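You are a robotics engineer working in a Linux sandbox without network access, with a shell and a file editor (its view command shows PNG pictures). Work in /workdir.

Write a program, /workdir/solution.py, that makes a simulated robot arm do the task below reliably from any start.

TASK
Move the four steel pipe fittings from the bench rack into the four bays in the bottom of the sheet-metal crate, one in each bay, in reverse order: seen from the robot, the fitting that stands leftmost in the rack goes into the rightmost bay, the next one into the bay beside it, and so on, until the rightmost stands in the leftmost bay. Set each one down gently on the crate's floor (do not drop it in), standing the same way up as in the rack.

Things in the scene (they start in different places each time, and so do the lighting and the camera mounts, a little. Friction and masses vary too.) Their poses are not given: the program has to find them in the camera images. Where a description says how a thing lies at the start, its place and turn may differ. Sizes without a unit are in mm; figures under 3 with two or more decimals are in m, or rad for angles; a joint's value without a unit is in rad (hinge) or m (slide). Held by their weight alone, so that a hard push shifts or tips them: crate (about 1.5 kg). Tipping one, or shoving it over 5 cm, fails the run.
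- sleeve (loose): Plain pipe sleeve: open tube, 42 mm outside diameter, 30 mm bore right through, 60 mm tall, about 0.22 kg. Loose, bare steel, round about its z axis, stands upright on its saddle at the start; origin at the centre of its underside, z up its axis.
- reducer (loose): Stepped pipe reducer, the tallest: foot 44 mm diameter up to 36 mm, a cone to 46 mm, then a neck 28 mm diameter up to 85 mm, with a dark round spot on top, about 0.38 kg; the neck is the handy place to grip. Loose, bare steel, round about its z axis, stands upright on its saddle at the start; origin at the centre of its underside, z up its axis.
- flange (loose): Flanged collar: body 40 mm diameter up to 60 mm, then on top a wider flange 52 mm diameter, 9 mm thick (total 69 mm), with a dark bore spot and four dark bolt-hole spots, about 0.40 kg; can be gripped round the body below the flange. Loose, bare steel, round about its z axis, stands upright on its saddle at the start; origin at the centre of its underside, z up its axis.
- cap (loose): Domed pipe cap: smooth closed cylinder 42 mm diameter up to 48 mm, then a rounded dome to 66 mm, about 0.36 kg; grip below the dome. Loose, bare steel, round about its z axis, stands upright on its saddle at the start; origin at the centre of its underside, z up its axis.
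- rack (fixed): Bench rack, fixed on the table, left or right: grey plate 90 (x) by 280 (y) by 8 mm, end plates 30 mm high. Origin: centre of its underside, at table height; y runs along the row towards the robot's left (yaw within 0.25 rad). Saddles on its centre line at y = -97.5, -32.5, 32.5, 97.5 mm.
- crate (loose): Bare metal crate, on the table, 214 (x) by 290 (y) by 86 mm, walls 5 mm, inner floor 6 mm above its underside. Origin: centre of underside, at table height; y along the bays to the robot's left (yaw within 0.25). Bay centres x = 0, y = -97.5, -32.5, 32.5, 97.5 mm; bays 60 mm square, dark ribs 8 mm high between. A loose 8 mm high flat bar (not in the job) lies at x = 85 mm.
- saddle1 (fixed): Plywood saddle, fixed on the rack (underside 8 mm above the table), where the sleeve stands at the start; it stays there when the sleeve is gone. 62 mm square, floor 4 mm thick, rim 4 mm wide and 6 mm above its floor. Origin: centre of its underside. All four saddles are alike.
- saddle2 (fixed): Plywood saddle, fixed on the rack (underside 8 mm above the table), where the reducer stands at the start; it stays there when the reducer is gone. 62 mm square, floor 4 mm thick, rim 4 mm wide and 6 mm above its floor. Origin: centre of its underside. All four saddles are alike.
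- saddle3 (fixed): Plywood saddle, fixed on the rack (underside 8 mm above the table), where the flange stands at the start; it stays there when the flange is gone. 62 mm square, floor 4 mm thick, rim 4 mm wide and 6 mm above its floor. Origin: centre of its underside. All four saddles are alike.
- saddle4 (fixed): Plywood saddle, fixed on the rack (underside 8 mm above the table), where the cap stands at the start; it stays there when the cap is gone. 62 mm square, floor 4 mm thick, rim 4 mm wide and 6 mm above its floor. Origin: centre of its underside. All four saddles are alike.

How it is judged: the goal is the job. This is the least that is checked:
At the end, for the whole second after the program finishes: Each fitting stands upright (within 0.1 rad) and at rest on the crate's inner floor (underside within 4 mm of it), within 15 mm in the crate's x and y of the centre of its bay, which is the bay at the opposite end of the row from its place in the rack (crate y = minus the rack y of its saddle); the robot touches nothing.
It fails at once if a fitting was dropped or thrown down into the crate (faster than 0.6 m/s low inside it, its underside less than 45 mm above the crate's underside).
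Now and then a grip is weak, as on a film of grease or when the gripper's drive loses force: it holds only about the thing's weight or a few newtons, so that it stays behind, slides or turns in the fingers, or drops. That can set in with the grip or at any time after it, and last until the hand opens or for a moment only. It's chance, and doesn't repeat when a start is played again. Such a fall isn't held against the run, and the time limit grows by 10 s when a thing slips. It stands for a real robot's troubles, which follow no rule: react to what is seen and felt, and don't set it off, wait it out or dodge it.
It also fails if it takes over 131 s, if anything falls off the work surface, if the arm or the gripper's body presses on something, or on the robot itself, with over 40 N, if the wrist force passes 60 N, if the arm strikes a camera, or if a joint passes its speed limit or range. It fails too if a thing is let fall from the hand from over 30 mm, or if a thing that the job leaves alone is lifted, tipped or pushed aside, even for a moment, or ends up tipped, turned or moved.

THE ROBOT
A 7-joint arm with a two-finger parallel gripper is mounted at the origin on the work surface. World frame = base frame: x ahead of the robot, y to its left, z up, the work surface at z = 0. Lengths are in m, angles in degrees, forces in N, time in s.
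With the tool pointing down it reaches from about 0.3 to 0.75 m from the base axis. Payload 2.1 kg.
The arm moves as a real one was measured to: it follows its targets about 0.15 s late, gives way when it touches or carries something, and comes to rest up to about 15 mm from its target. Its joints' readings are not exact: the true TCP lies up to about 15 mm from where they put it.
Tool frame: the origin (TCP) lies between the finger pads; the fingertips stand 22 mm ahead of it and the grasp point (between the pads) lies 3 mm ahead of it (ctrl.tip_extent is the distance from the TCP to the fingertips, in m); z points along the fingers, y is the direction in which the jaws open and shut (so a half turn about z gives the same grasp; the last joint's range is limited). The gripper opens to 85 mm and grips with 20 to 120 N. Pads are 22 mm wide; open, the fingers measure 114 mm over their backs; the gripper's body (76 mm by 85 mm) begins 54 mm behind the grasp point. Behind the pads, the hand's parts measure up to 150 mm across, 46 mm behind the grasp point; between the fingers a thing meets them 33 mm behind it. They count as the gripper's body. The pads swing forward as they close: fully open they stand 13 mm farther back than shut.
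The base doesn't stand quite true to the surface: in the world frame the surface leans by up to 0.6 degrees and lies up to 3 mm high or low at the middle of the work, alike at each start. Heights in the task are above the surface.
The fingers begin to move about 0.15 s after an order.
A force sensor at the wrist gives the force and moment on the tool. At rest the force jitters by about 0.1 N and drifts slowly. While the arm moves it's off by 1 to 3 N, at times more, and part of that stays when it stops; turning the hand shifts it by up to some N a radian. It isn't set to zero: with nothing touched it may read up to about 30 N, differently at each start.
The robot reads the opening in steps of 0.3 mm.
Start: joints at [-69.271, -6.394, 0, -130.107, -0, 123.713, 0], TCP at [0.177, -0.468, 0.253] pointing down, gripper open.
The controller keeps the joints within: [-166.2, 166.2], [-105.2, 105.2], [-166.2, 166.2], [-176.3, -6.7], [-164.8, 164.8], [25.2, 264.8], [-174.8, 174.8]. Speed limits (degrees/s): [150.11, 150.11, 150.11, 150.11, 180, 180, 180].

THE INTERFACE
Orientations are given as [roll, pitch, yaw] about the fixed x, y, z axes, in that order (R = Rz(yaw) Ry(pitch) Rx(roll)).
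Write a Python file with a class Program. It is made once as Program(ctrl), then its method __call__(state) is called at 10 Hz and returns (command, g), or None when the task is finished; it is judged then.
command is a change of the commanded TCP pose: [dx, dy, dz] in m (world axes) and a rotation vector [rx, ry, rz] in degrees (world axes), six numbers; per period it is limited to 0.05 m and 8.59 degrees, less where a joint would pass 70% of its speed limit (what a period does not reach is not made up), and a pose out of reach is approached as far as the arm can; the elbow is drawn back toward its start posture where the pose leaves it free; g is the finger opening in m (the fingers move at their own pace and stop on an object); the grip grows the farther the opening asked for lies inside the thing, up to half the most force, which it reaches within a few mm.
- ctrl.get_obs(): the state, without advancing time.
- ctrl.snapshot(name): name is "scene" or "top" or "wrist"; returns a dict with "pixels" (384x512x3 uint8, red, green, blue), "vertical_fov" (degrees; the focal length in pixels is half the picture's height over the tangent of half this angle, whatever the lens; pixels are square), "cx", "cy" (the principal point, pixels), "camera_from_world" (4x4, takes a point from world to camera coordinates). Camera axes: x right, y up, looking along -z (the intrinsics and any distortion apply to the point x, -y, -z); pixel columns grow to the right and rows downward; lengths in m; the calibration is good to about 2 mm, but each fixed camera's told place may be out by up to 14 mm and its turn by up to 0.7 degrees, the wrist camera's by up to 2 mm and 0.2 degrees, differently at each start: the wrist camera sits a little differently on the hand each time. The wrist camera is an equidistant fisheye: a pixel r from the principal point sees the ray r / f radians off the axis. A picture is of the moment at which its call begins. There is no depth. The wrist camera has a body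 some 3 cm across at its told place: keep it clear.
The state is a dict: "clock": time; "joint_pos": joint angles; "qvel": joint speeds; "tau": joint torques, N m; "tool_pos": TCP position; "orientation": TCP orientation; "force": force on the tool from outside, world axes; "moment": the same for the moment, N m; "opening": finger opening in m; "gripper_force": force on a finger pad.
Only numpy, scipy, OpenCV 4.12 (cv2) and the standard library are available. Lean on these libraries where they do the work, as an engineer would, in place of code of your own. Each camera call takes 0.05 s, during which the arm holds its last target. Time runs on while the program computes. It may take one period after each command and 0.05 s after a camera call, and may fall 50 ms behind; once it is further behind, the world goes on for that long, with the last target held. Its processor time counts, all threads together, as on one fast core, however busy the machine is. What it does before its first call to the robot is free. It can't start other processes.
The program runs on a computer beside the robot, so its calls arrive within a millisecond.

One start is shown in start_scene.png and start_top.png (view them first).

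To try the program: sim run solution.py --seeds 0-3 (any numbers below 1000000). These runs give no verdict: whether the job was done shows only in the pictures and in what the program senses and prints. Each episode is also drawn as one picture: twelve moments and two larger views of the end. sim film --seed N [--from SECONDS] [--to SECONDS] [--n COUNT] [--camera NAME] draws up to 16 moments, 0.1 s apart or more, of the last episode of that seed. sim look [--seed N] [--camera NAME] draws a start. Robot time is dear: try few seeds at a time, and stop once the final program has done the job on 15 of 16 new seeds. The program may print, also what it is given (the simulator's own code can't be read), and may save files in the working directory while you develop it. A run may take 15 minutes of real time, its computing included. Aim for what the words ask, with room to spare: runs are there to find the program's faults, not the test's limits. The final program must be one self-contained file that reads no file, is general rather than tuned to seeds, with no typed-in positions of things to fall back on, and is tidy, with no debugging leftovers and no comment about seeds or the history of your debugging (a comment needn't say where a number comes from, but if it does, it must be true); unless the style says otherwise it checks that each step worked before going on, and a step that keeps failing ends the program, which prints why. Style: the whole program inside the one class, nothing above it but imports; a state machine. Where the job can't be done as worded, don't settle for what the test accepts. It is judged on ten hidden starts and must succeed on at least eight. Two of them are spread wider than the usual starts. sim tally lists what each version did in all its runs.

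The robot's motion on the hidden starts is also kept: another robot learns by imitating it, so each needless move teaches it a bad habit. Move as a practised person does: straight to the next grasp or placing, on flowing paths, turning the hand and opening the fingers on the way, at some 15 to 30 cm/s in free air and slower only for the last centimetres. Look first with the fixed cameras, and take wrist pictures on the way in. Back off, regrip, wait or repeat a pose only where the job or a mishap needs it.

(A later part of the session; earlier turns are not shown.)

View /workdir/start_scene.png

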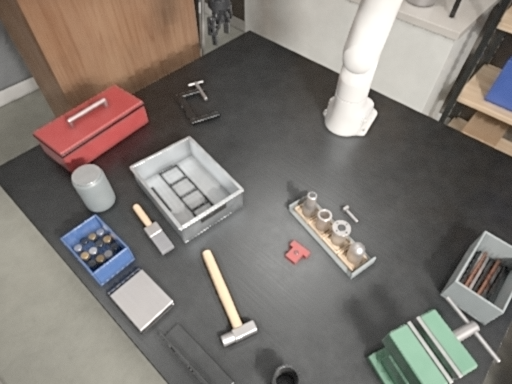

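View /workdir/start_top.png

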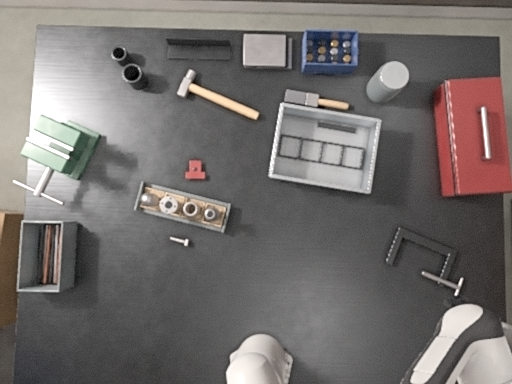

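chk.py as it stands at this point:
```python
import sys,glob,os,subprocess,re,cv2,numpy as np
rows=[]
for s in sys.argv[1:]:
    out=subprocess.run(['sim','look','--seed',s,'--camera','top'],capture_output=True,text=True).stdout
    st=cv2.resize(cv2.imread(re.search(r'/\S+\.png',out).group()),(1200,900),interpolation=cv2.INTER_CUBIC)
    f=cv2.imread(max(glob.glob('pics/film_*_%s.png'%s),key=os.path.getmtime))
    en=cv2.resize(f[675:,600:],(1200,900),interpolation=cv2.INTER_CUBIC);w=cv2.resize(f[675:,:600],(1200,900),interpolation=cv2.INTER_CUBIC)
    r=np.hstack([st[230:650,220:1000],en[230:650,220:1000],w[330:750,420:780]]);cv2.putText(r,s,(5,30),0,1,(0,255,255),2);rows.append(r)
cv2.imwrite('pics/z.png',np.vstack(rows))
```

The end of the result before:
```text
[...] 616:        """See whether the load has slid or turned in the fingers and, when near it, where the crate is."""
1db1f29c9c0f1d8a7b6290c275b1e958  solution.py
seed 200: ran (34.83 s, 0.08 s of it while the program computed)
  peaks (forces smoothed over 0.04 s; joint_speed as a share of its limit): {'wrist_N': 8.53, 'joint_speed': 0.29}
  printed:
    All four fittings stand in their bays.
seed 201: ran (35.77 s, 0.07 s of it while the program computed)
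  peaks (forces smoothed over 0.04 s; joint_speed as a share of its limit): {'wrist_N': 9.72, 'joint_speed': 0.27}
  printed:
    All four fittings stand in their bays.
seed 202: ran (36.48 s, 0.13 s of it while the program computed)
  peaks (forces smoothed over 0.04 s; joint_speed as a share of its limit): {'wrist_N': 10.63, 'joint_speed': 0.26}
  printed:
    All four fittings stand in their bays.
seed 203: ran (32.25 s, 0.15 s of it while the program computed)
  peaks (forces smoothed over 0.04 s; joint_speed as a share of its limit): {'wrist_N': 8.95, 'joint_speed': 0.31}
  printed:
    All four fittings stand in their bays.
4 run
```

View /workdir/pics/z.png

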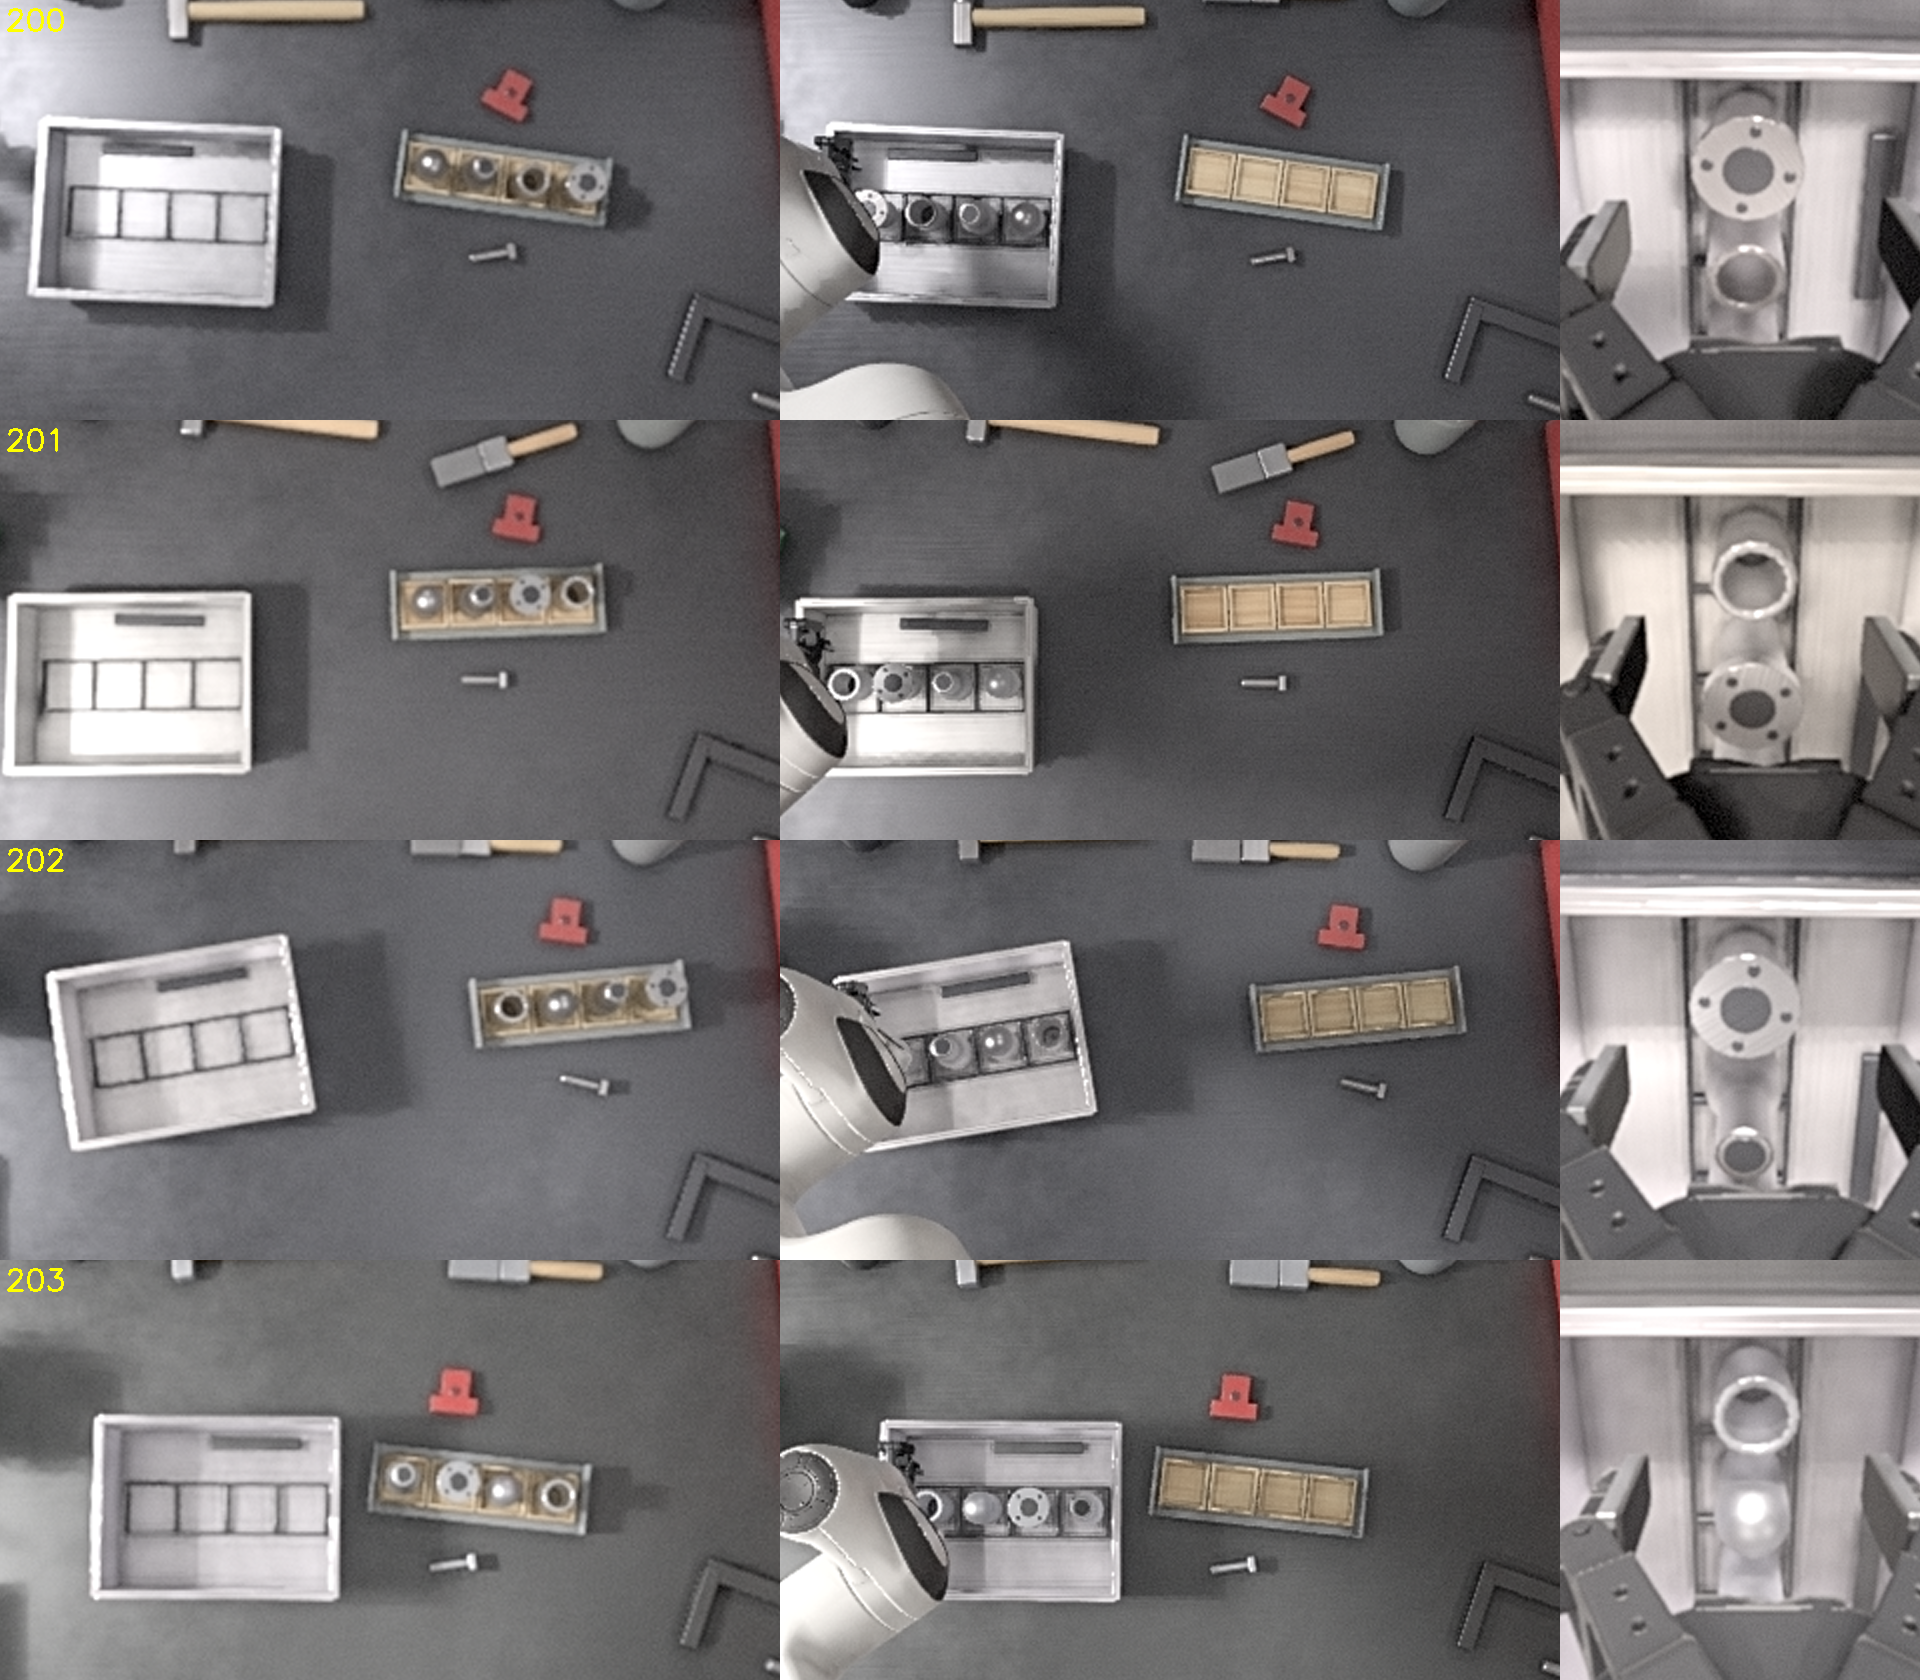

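```bash
cd /workdir && sim run solution.py --seeds 204-207 | grep -v drawn; python3 chk.py 204 205 206 207
```

View /workdir/pics/z.png

```text
seed 204: ran (33.42 s, 0.12 s of it while the program computed)
  peaks (forces smoothed over 0.04 s; joint_speed as a share of its limit): {'wrist_N': 9.57, 'joint_speed': 0.29}
  printed:
    All four fittings stand in their bays.
seed 205: ran (34.37 s, 0.17 s of it while the program computed)
  peaks (forces smoothed over 0.04 s; joint_speed as a share of its limit): {'wrist_N': 9.91, 'joint_speed': 0.29}
  printed:
    All four fittings stand in their bays.
seed 206: ran (32.97 s, 0.12 s of it while the program computed)
  peaks (forces smoothed over 0.04 s; joint_speed as a share of its limit): {'wrist_N': 9.84, 'joint_speed': 0.26}
  printed:
    All four fittings stand in their bays.
seed 207: ran (33.61 s, 0.06 s of it while the program computed)
  peaks (forces smoothed over 0.04 s; joint_speed as a share of its limit): {'wrist_N': 10.14, 'joint_speed': 0.28}
  printed:
    All four fittings stand in their bays.
4 run
```

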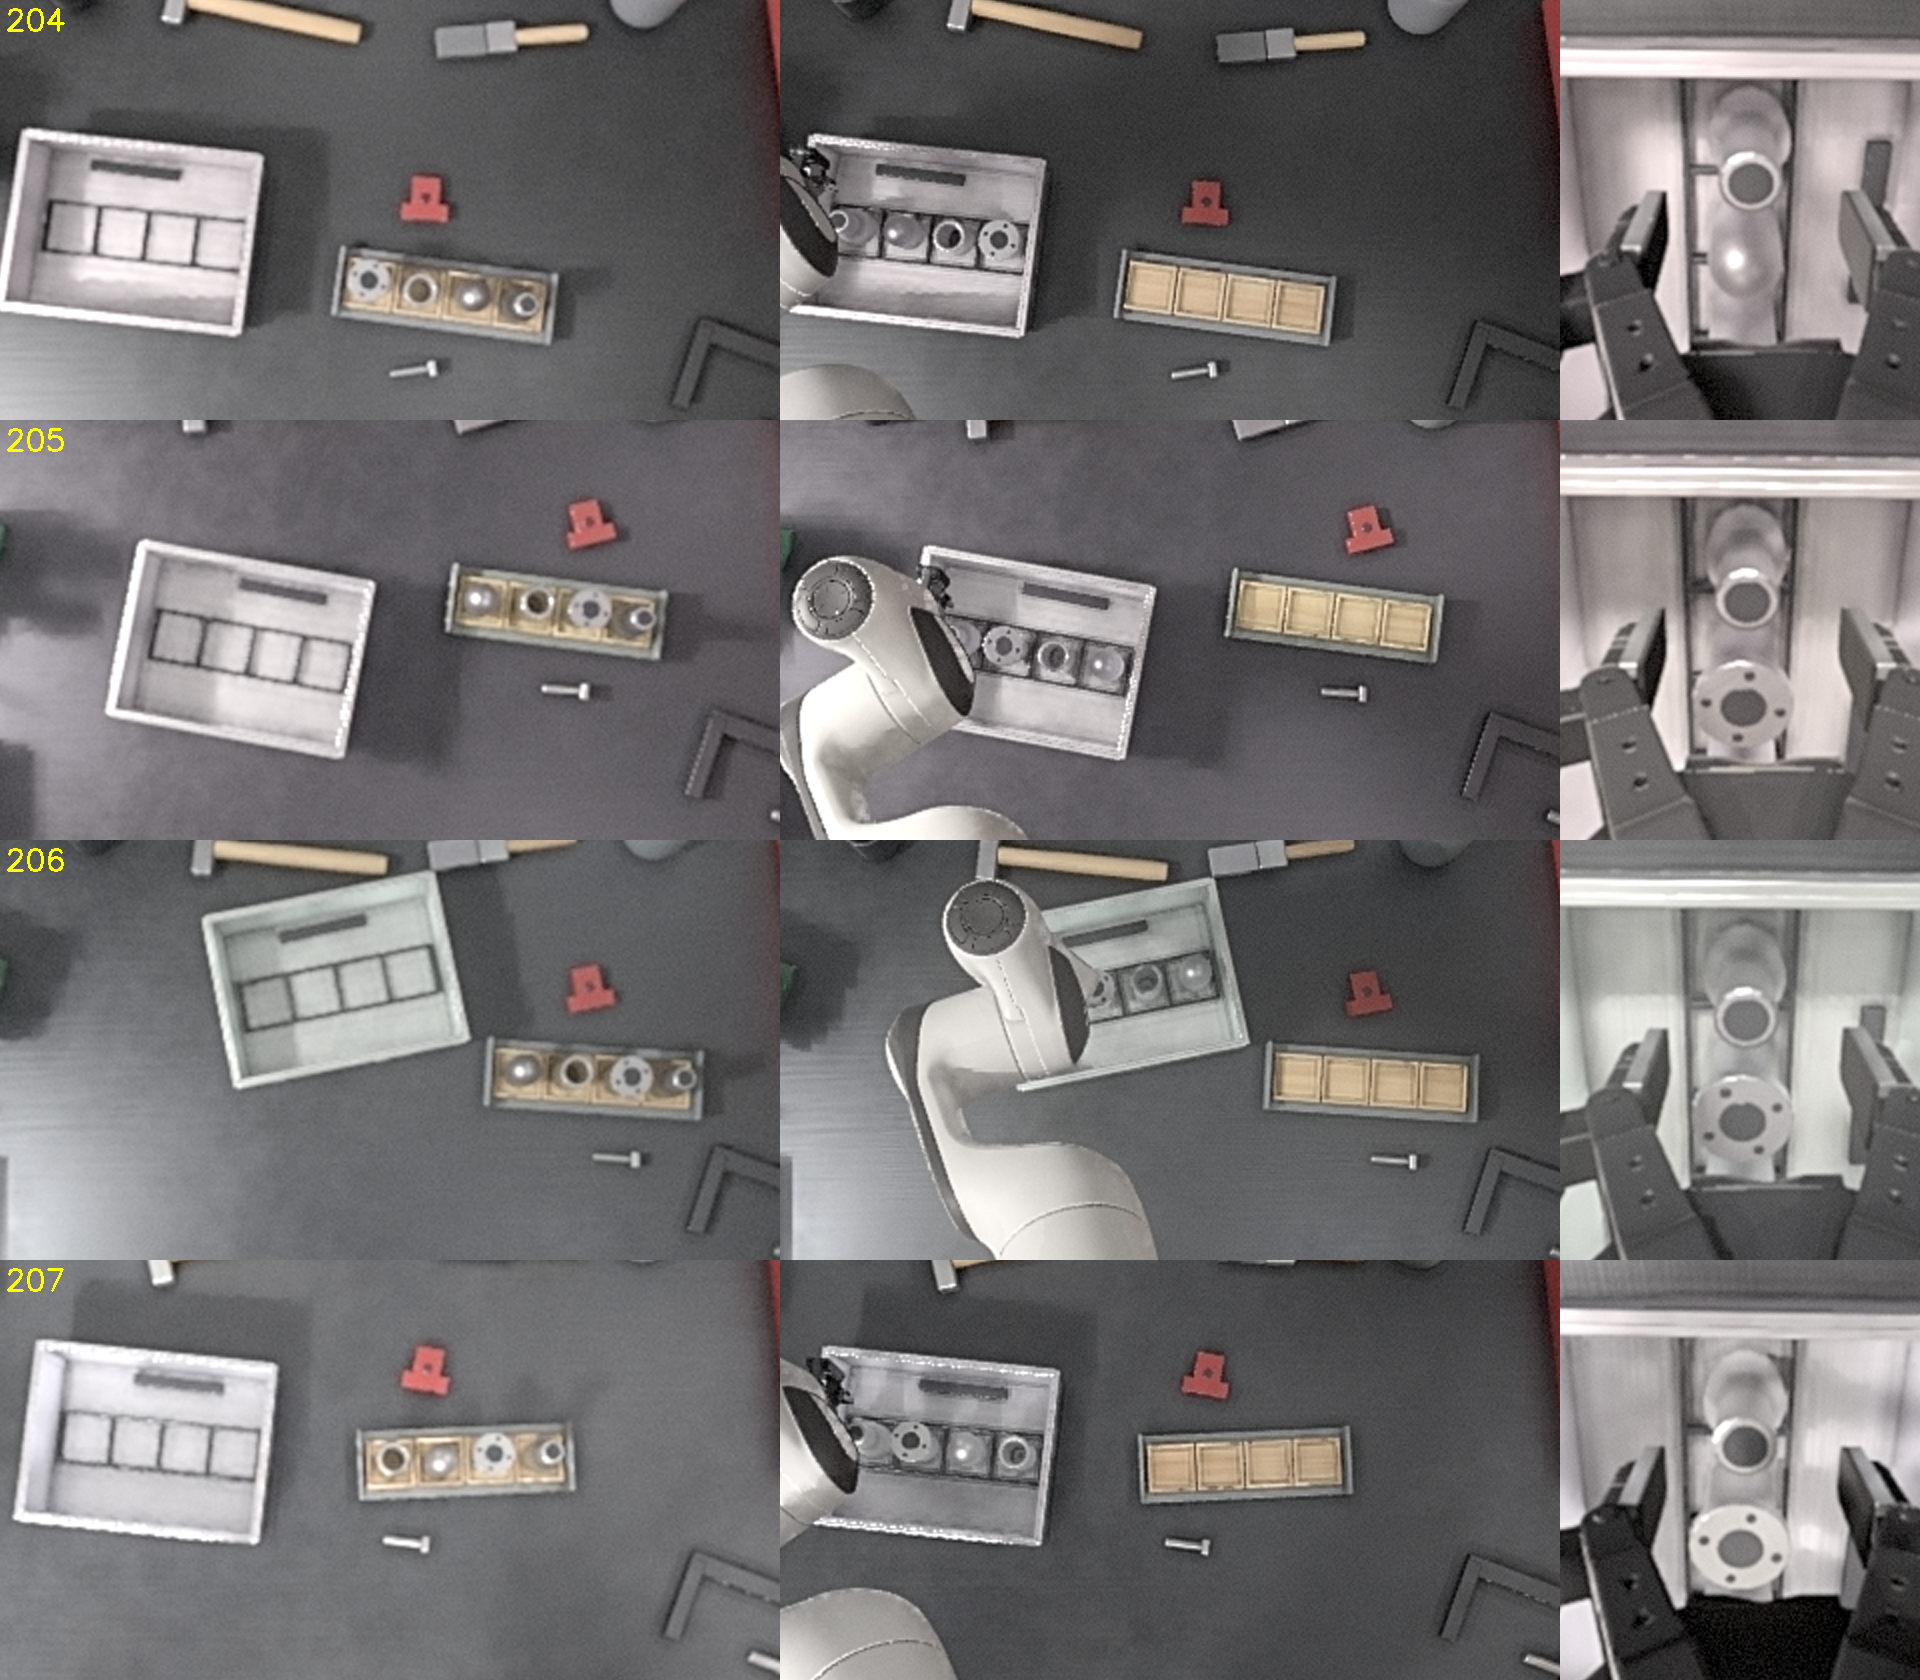

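```bash
cd /workdir && sim run solution.py --seeds 208-211 | grep -v drawn; python3 chk.py 208 209 210 211
```

View /workdir/pics/z.png

```text
seed 208: ran (34.14 s, 0.09 s of it while the program computed)
  peaks (forces smoothed over 0.04 s; joint_speed as a share of its limit): {'wrist_N': 9.01, 'joint_speed': 0.29}
  printed:
    All four fittings stand in their bays.
seed 209: ran (36.3 s, 0.1 s of it while the program computed)
  peaks (forces smoothed over 0.04 s; joint_speed as a share of its limit): {'wrist_N': 12.28, 'joint_speed': 0.42}
  printed:
    All four fittings stand in their bays.
seed 210: ran (37.81 s, 0.11 s of it while the program computed)
  peaks (forces smoothed over 0.04 s; joint_speed as a share of its limit): {'wrist_N': 12.1, 'joint_speed': 0.33}
  printed:
    All four fittings stand in their bays.
seed 211: ran (34.25 s, 0.1 s of it while the program computed)
  peaks (forces smoothed over 0.04 s; joint_speed as a share of its limit): {'wrist_N': 8.72, 'joint_speed': 0.23}
  printed:
    All four fittings stand in their bays.
4 run
```

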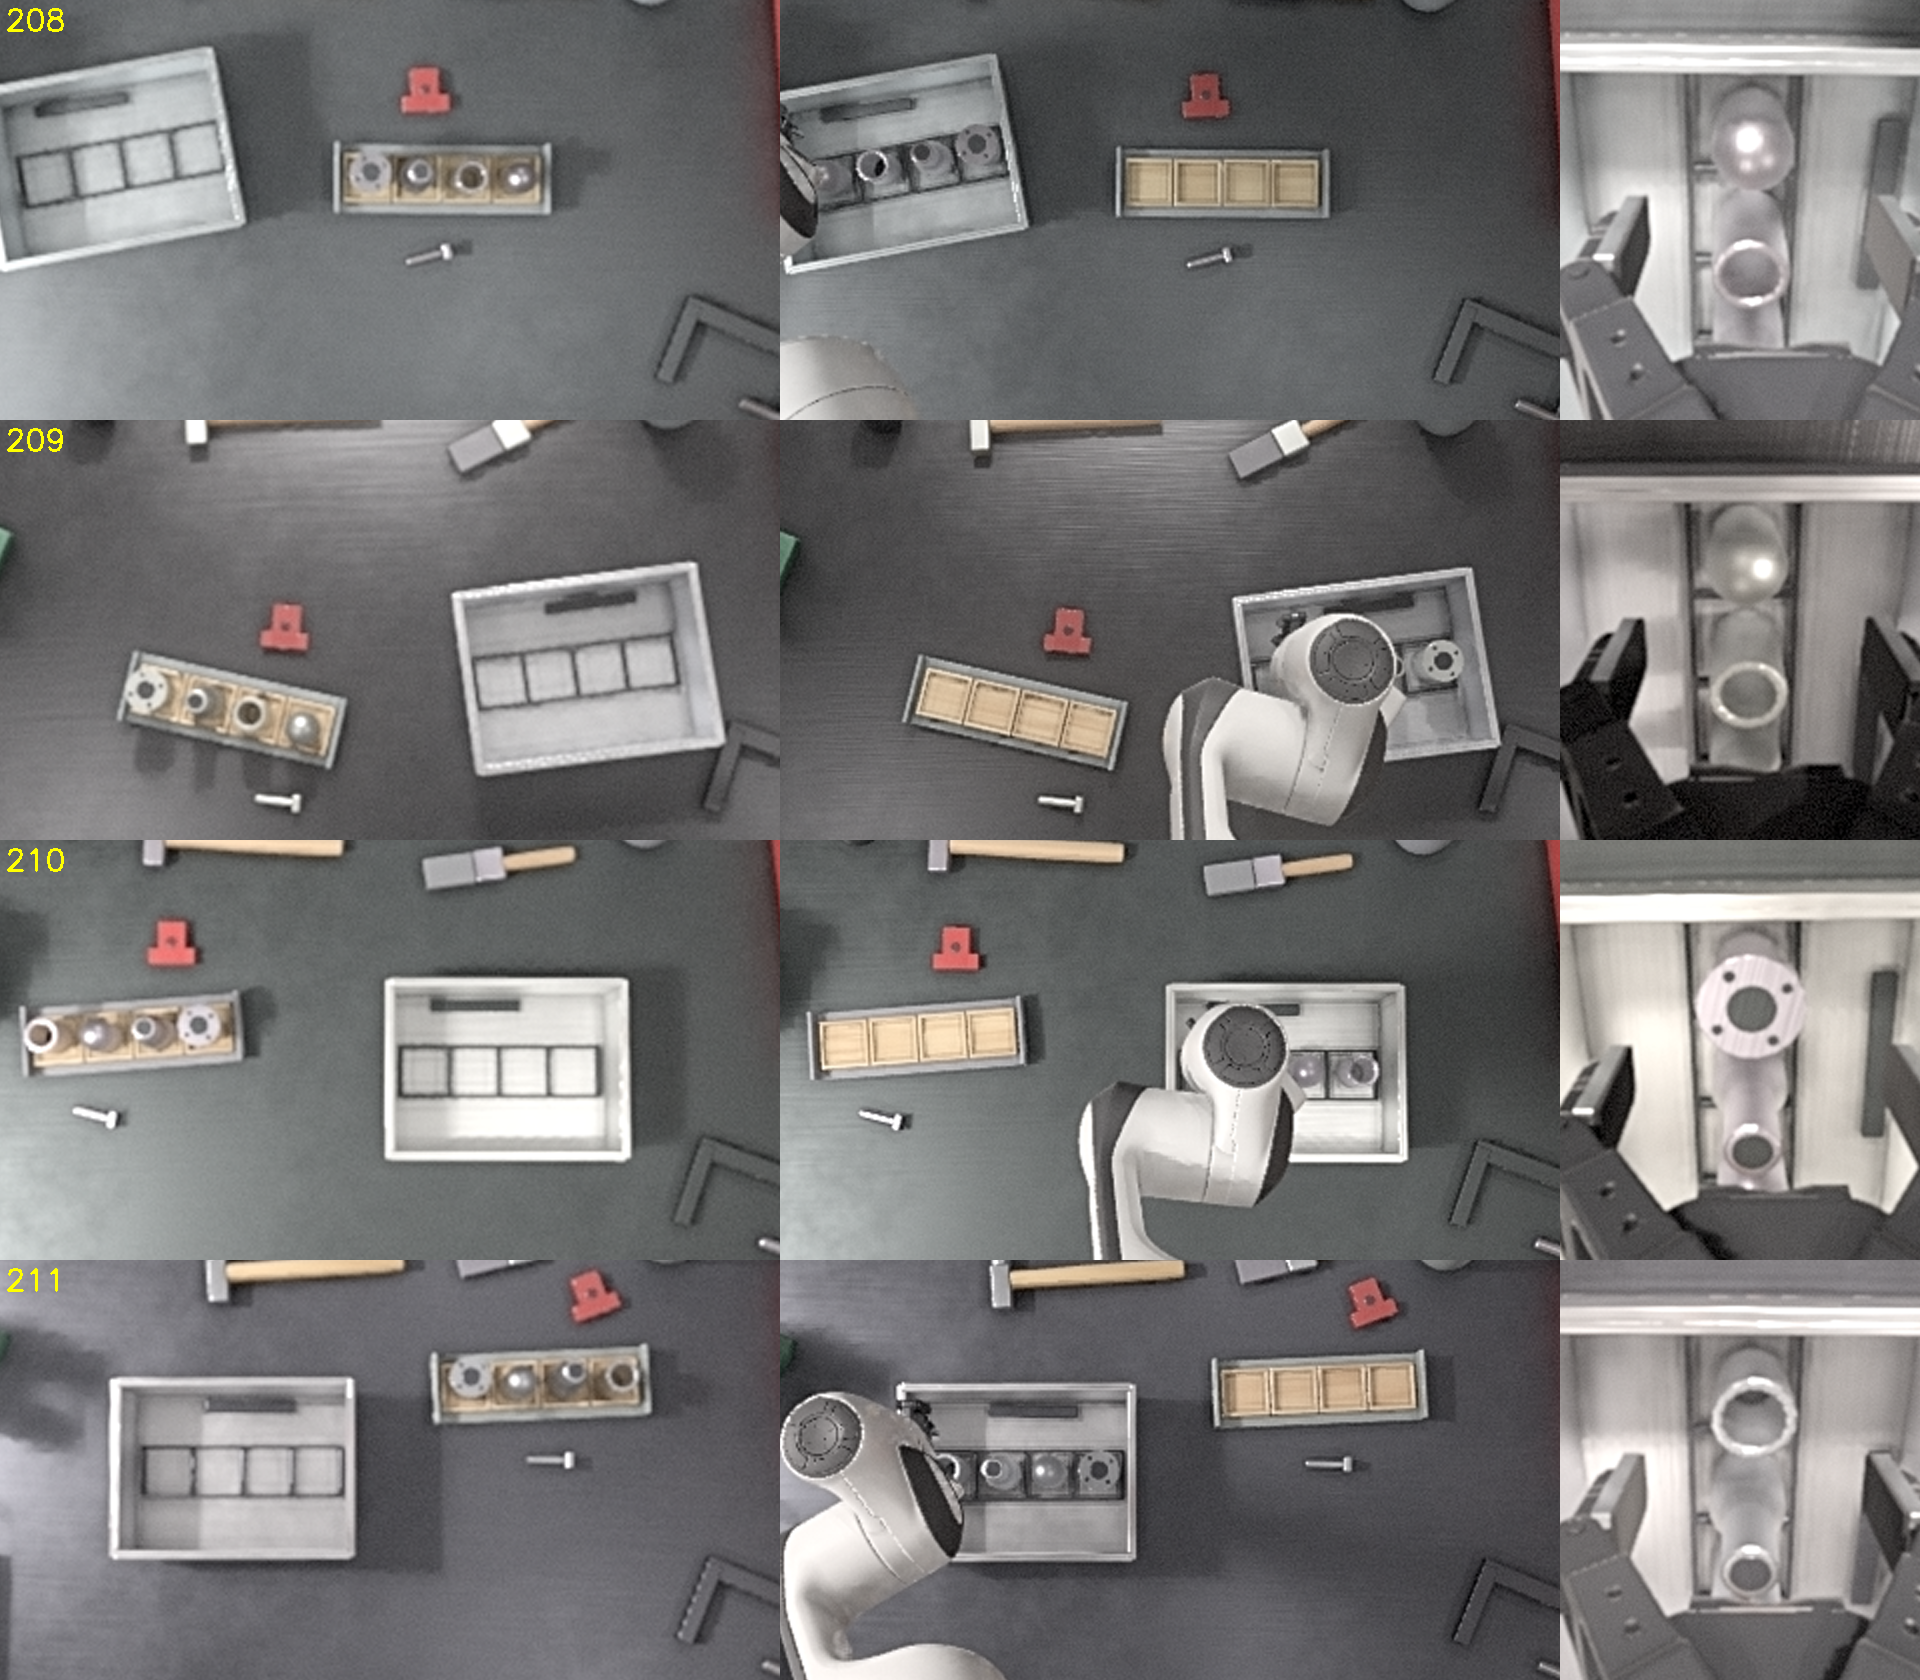

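```bash
cd /workdir && sim run solution.py --seeds 212-215 | grep -v drawn; python3 chk.py 212 213 214 215; sim tally | tail -5; md5sum solution.py
```

View /workdir/pics/z.png

```text
seed 212: ran (37.93 s, 0.07 s of it while the program computed)
  peaks (forces smoothed over 0.04 s; joint_speed as a share of its limit): {'wrist_N': 13.5, 'joint_speed': 0.33}
  printed:
    The grip on the sleeve was failing; it has been put back.
    All four fittings stand in their bays.
seed 213: ran (35.53 s, 0.08 s of it while the program computed)
  peaks (forces smoothed over 0.04 s; joint_speed as a share of its limit): {'wrist_N': 9.41, 'joint_speed': 0.31}
  printed:
    All four fittings stand in their bays.
seed 214: ran (35.15 s, 0.1 s of it while the program computed)
  peaks (forces smoothed over 0.04 s; joint_speed as a share of its limit): {'wrist_N': 7.49, 'joint_speed': 0.3}
  printed:
    All four fittings stand in their bays.
seed 215: ran (37.43 s, 0.07 s of it while the program computed)
  peaks (forces smoothed over 0.04 s; joint_speed as a share of its limit): {'wrist_N': 13.39, 'joint_speed': 0.24}
  printed:
    The flange met something above the floor of its bay.
    All four fittings stand in their bays.
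4 run
version 13, dev.py: 1 runs, on seeds 20; peak wrist force 11 N, highest fall 93 mm, largest shift of a thing to be left alone 0 mm
version 14, solution.py: 16 runs, on seeds 100-115; peak wrist force 26 N, highest fall 15 mm, largest shift of a thing to be left alone 0 mm
version 15, dev.py: 1 runs, on seeds 114; peak wrist force 36 N, highest fall 0 mm, largest shift of a thing to be left alone 0 mm
version 16, dev.py: 1 runs, on seeds 114; peak wrist force 12 N, highest fall 0 mm, largest shift of a thing to be left alone 0 mm
version 17, solution.py as it stands: 16 runs, on seeds 200-215; peak wrist force 14 N, highest fall 0 mm, largest shift of a thing to be left alone 0 mm
1db1f29c9c0f1d8a7b6290c275b1e958  solution.py
```

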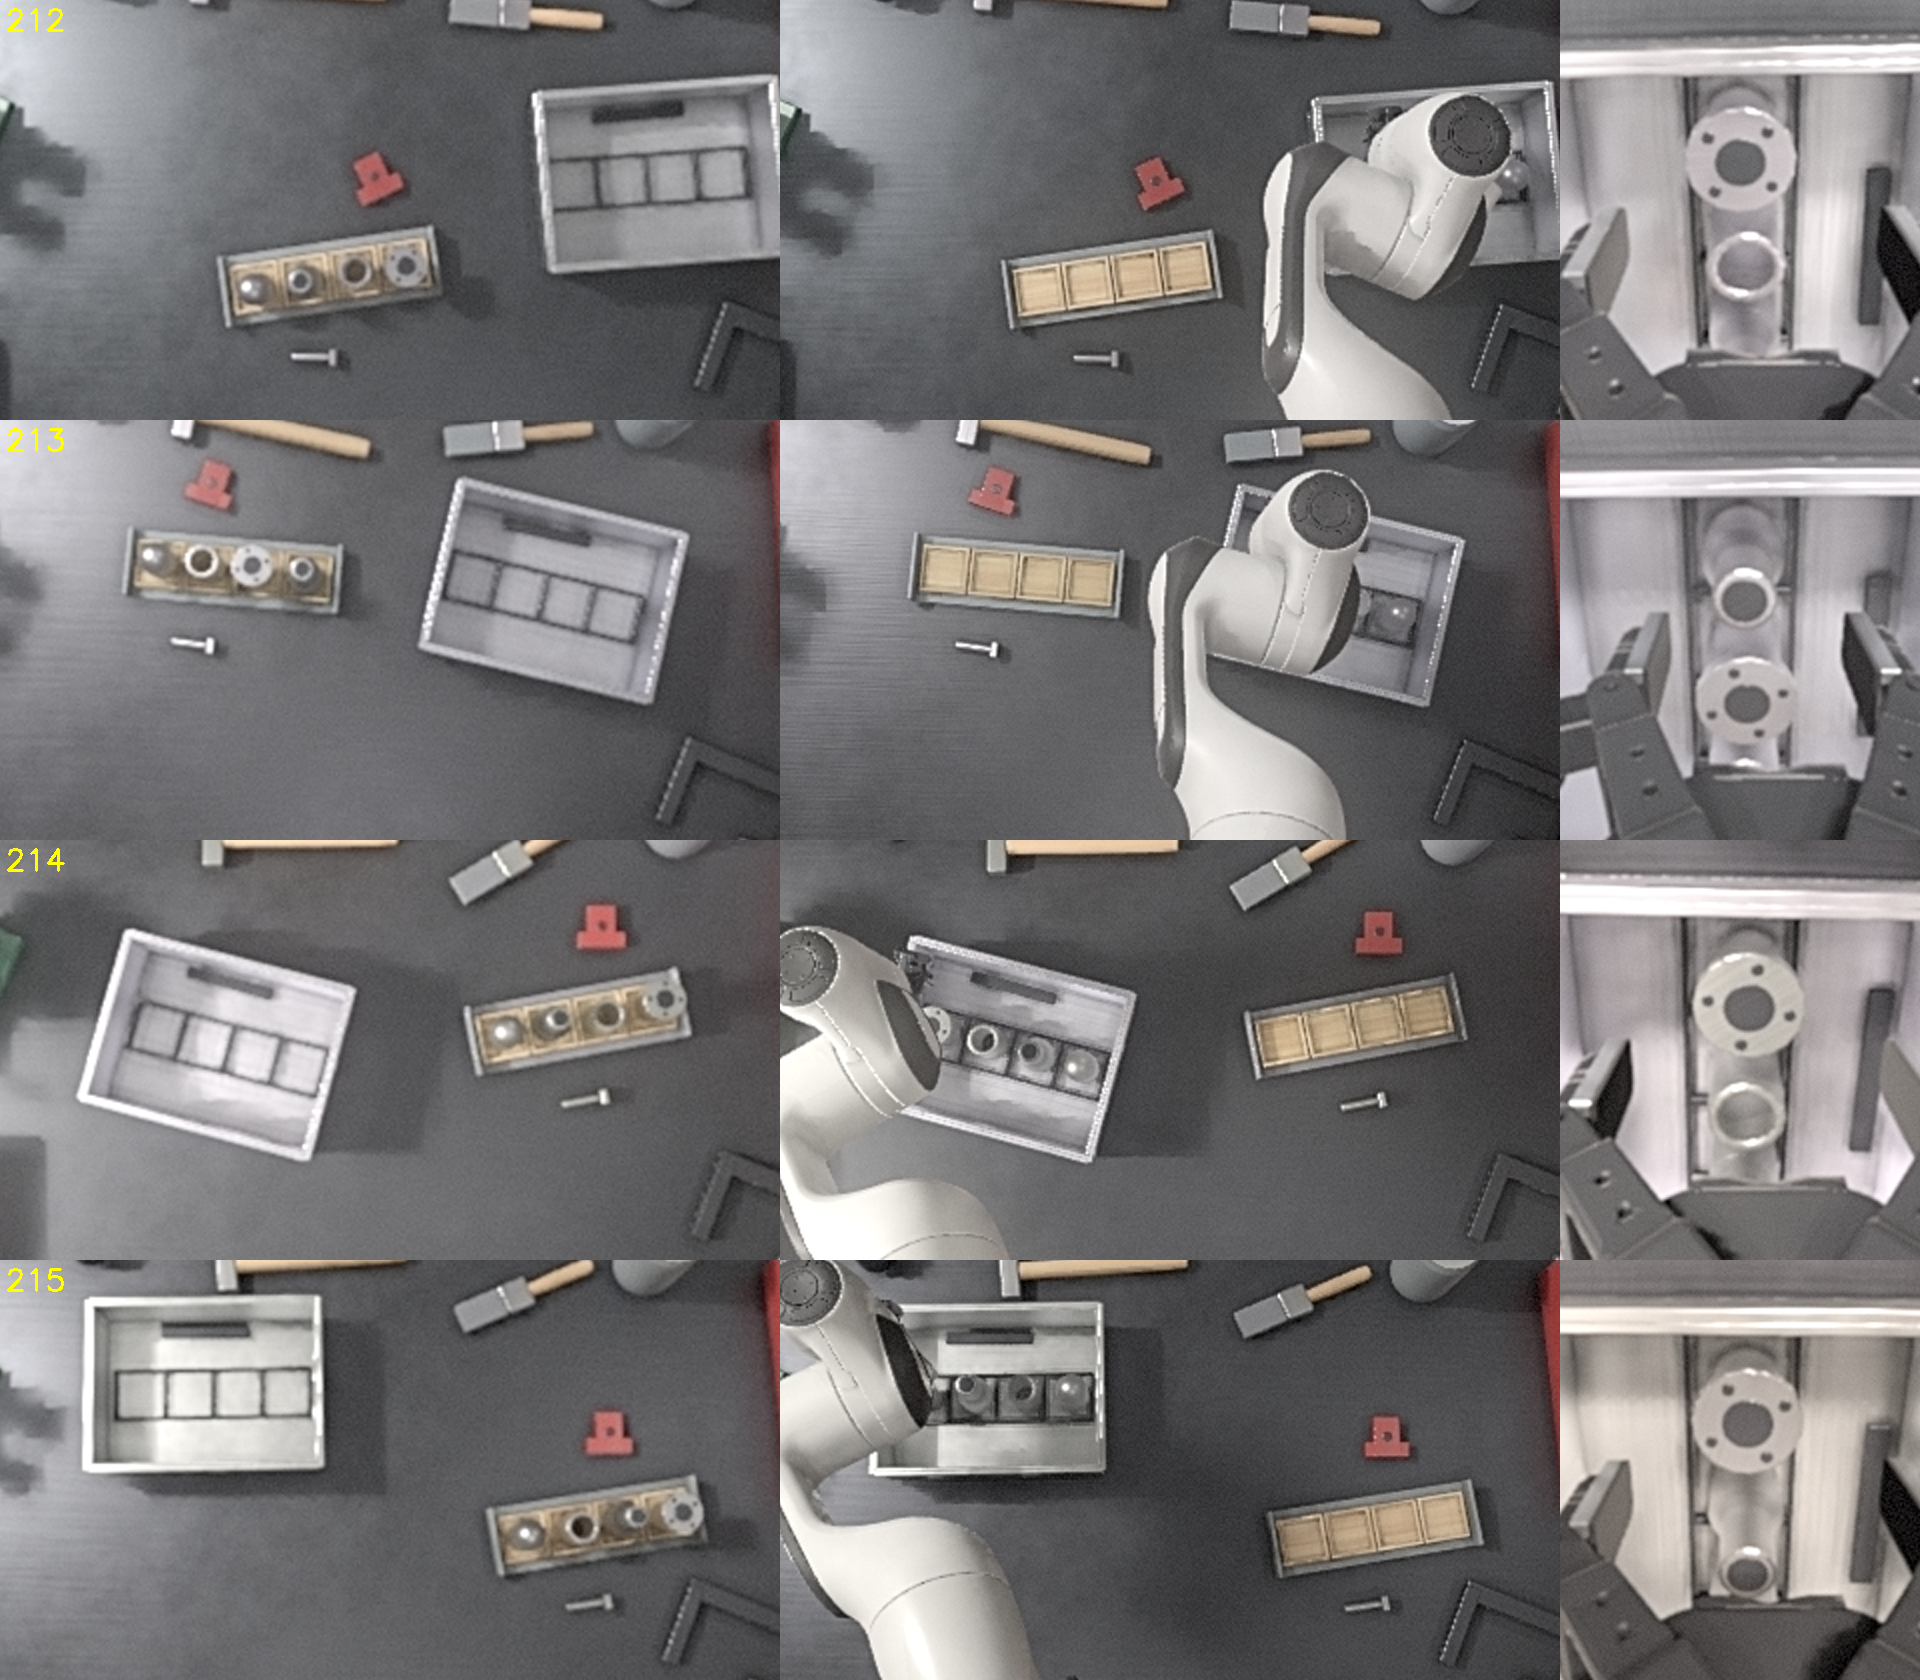

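```bash
cd /workdir && sim film --seed 215 --from 32.6 --to 36.6 --n 12 --camera wrist; cp $(ls -t pics/part_*_215.png | head -1) pics/z2.png; grep -n "open(\|import " solution.py; wc -l solution.py
```

View /workdir/pics/z2.png

```text
picture: /workdir/pics/part_5_215.png
1:import itertools
2:from types import SimpleNamespace as Record
4:import cv2
5:import numpy as np
6:from scipy.ndimage import gaussian_filter1d
7:from scipy.optimize import linear_sum_assignment, minimize
8:from scipy.spatial.transform import Rotation
1026 solution.py
```

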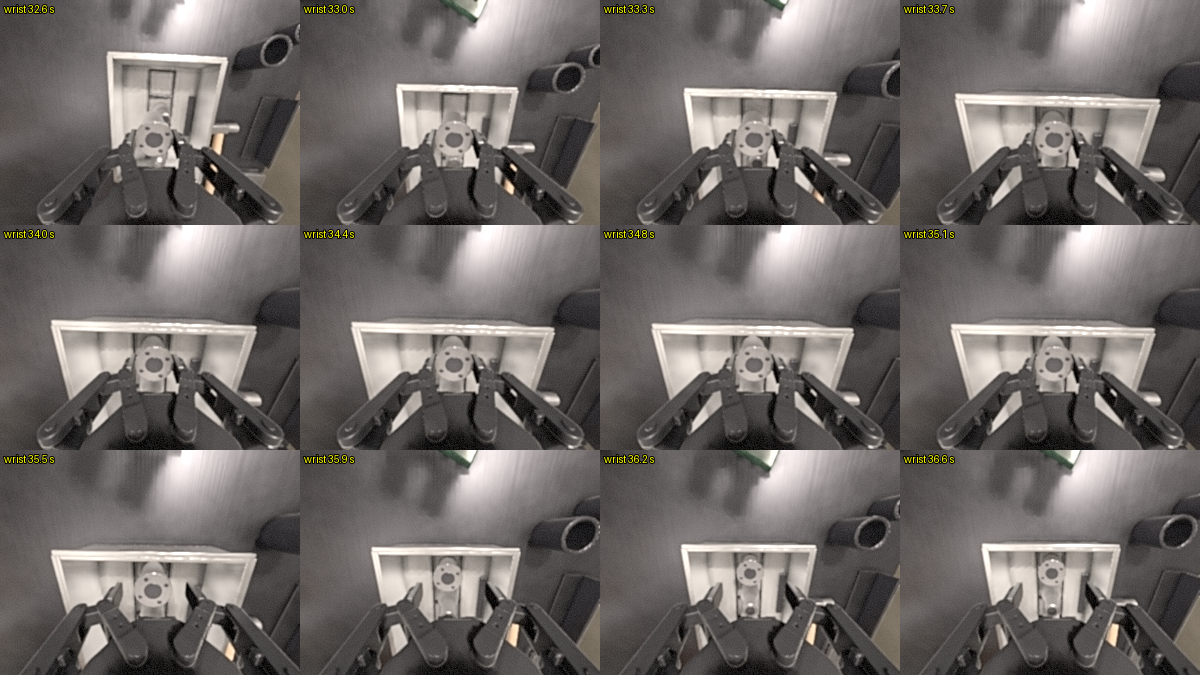

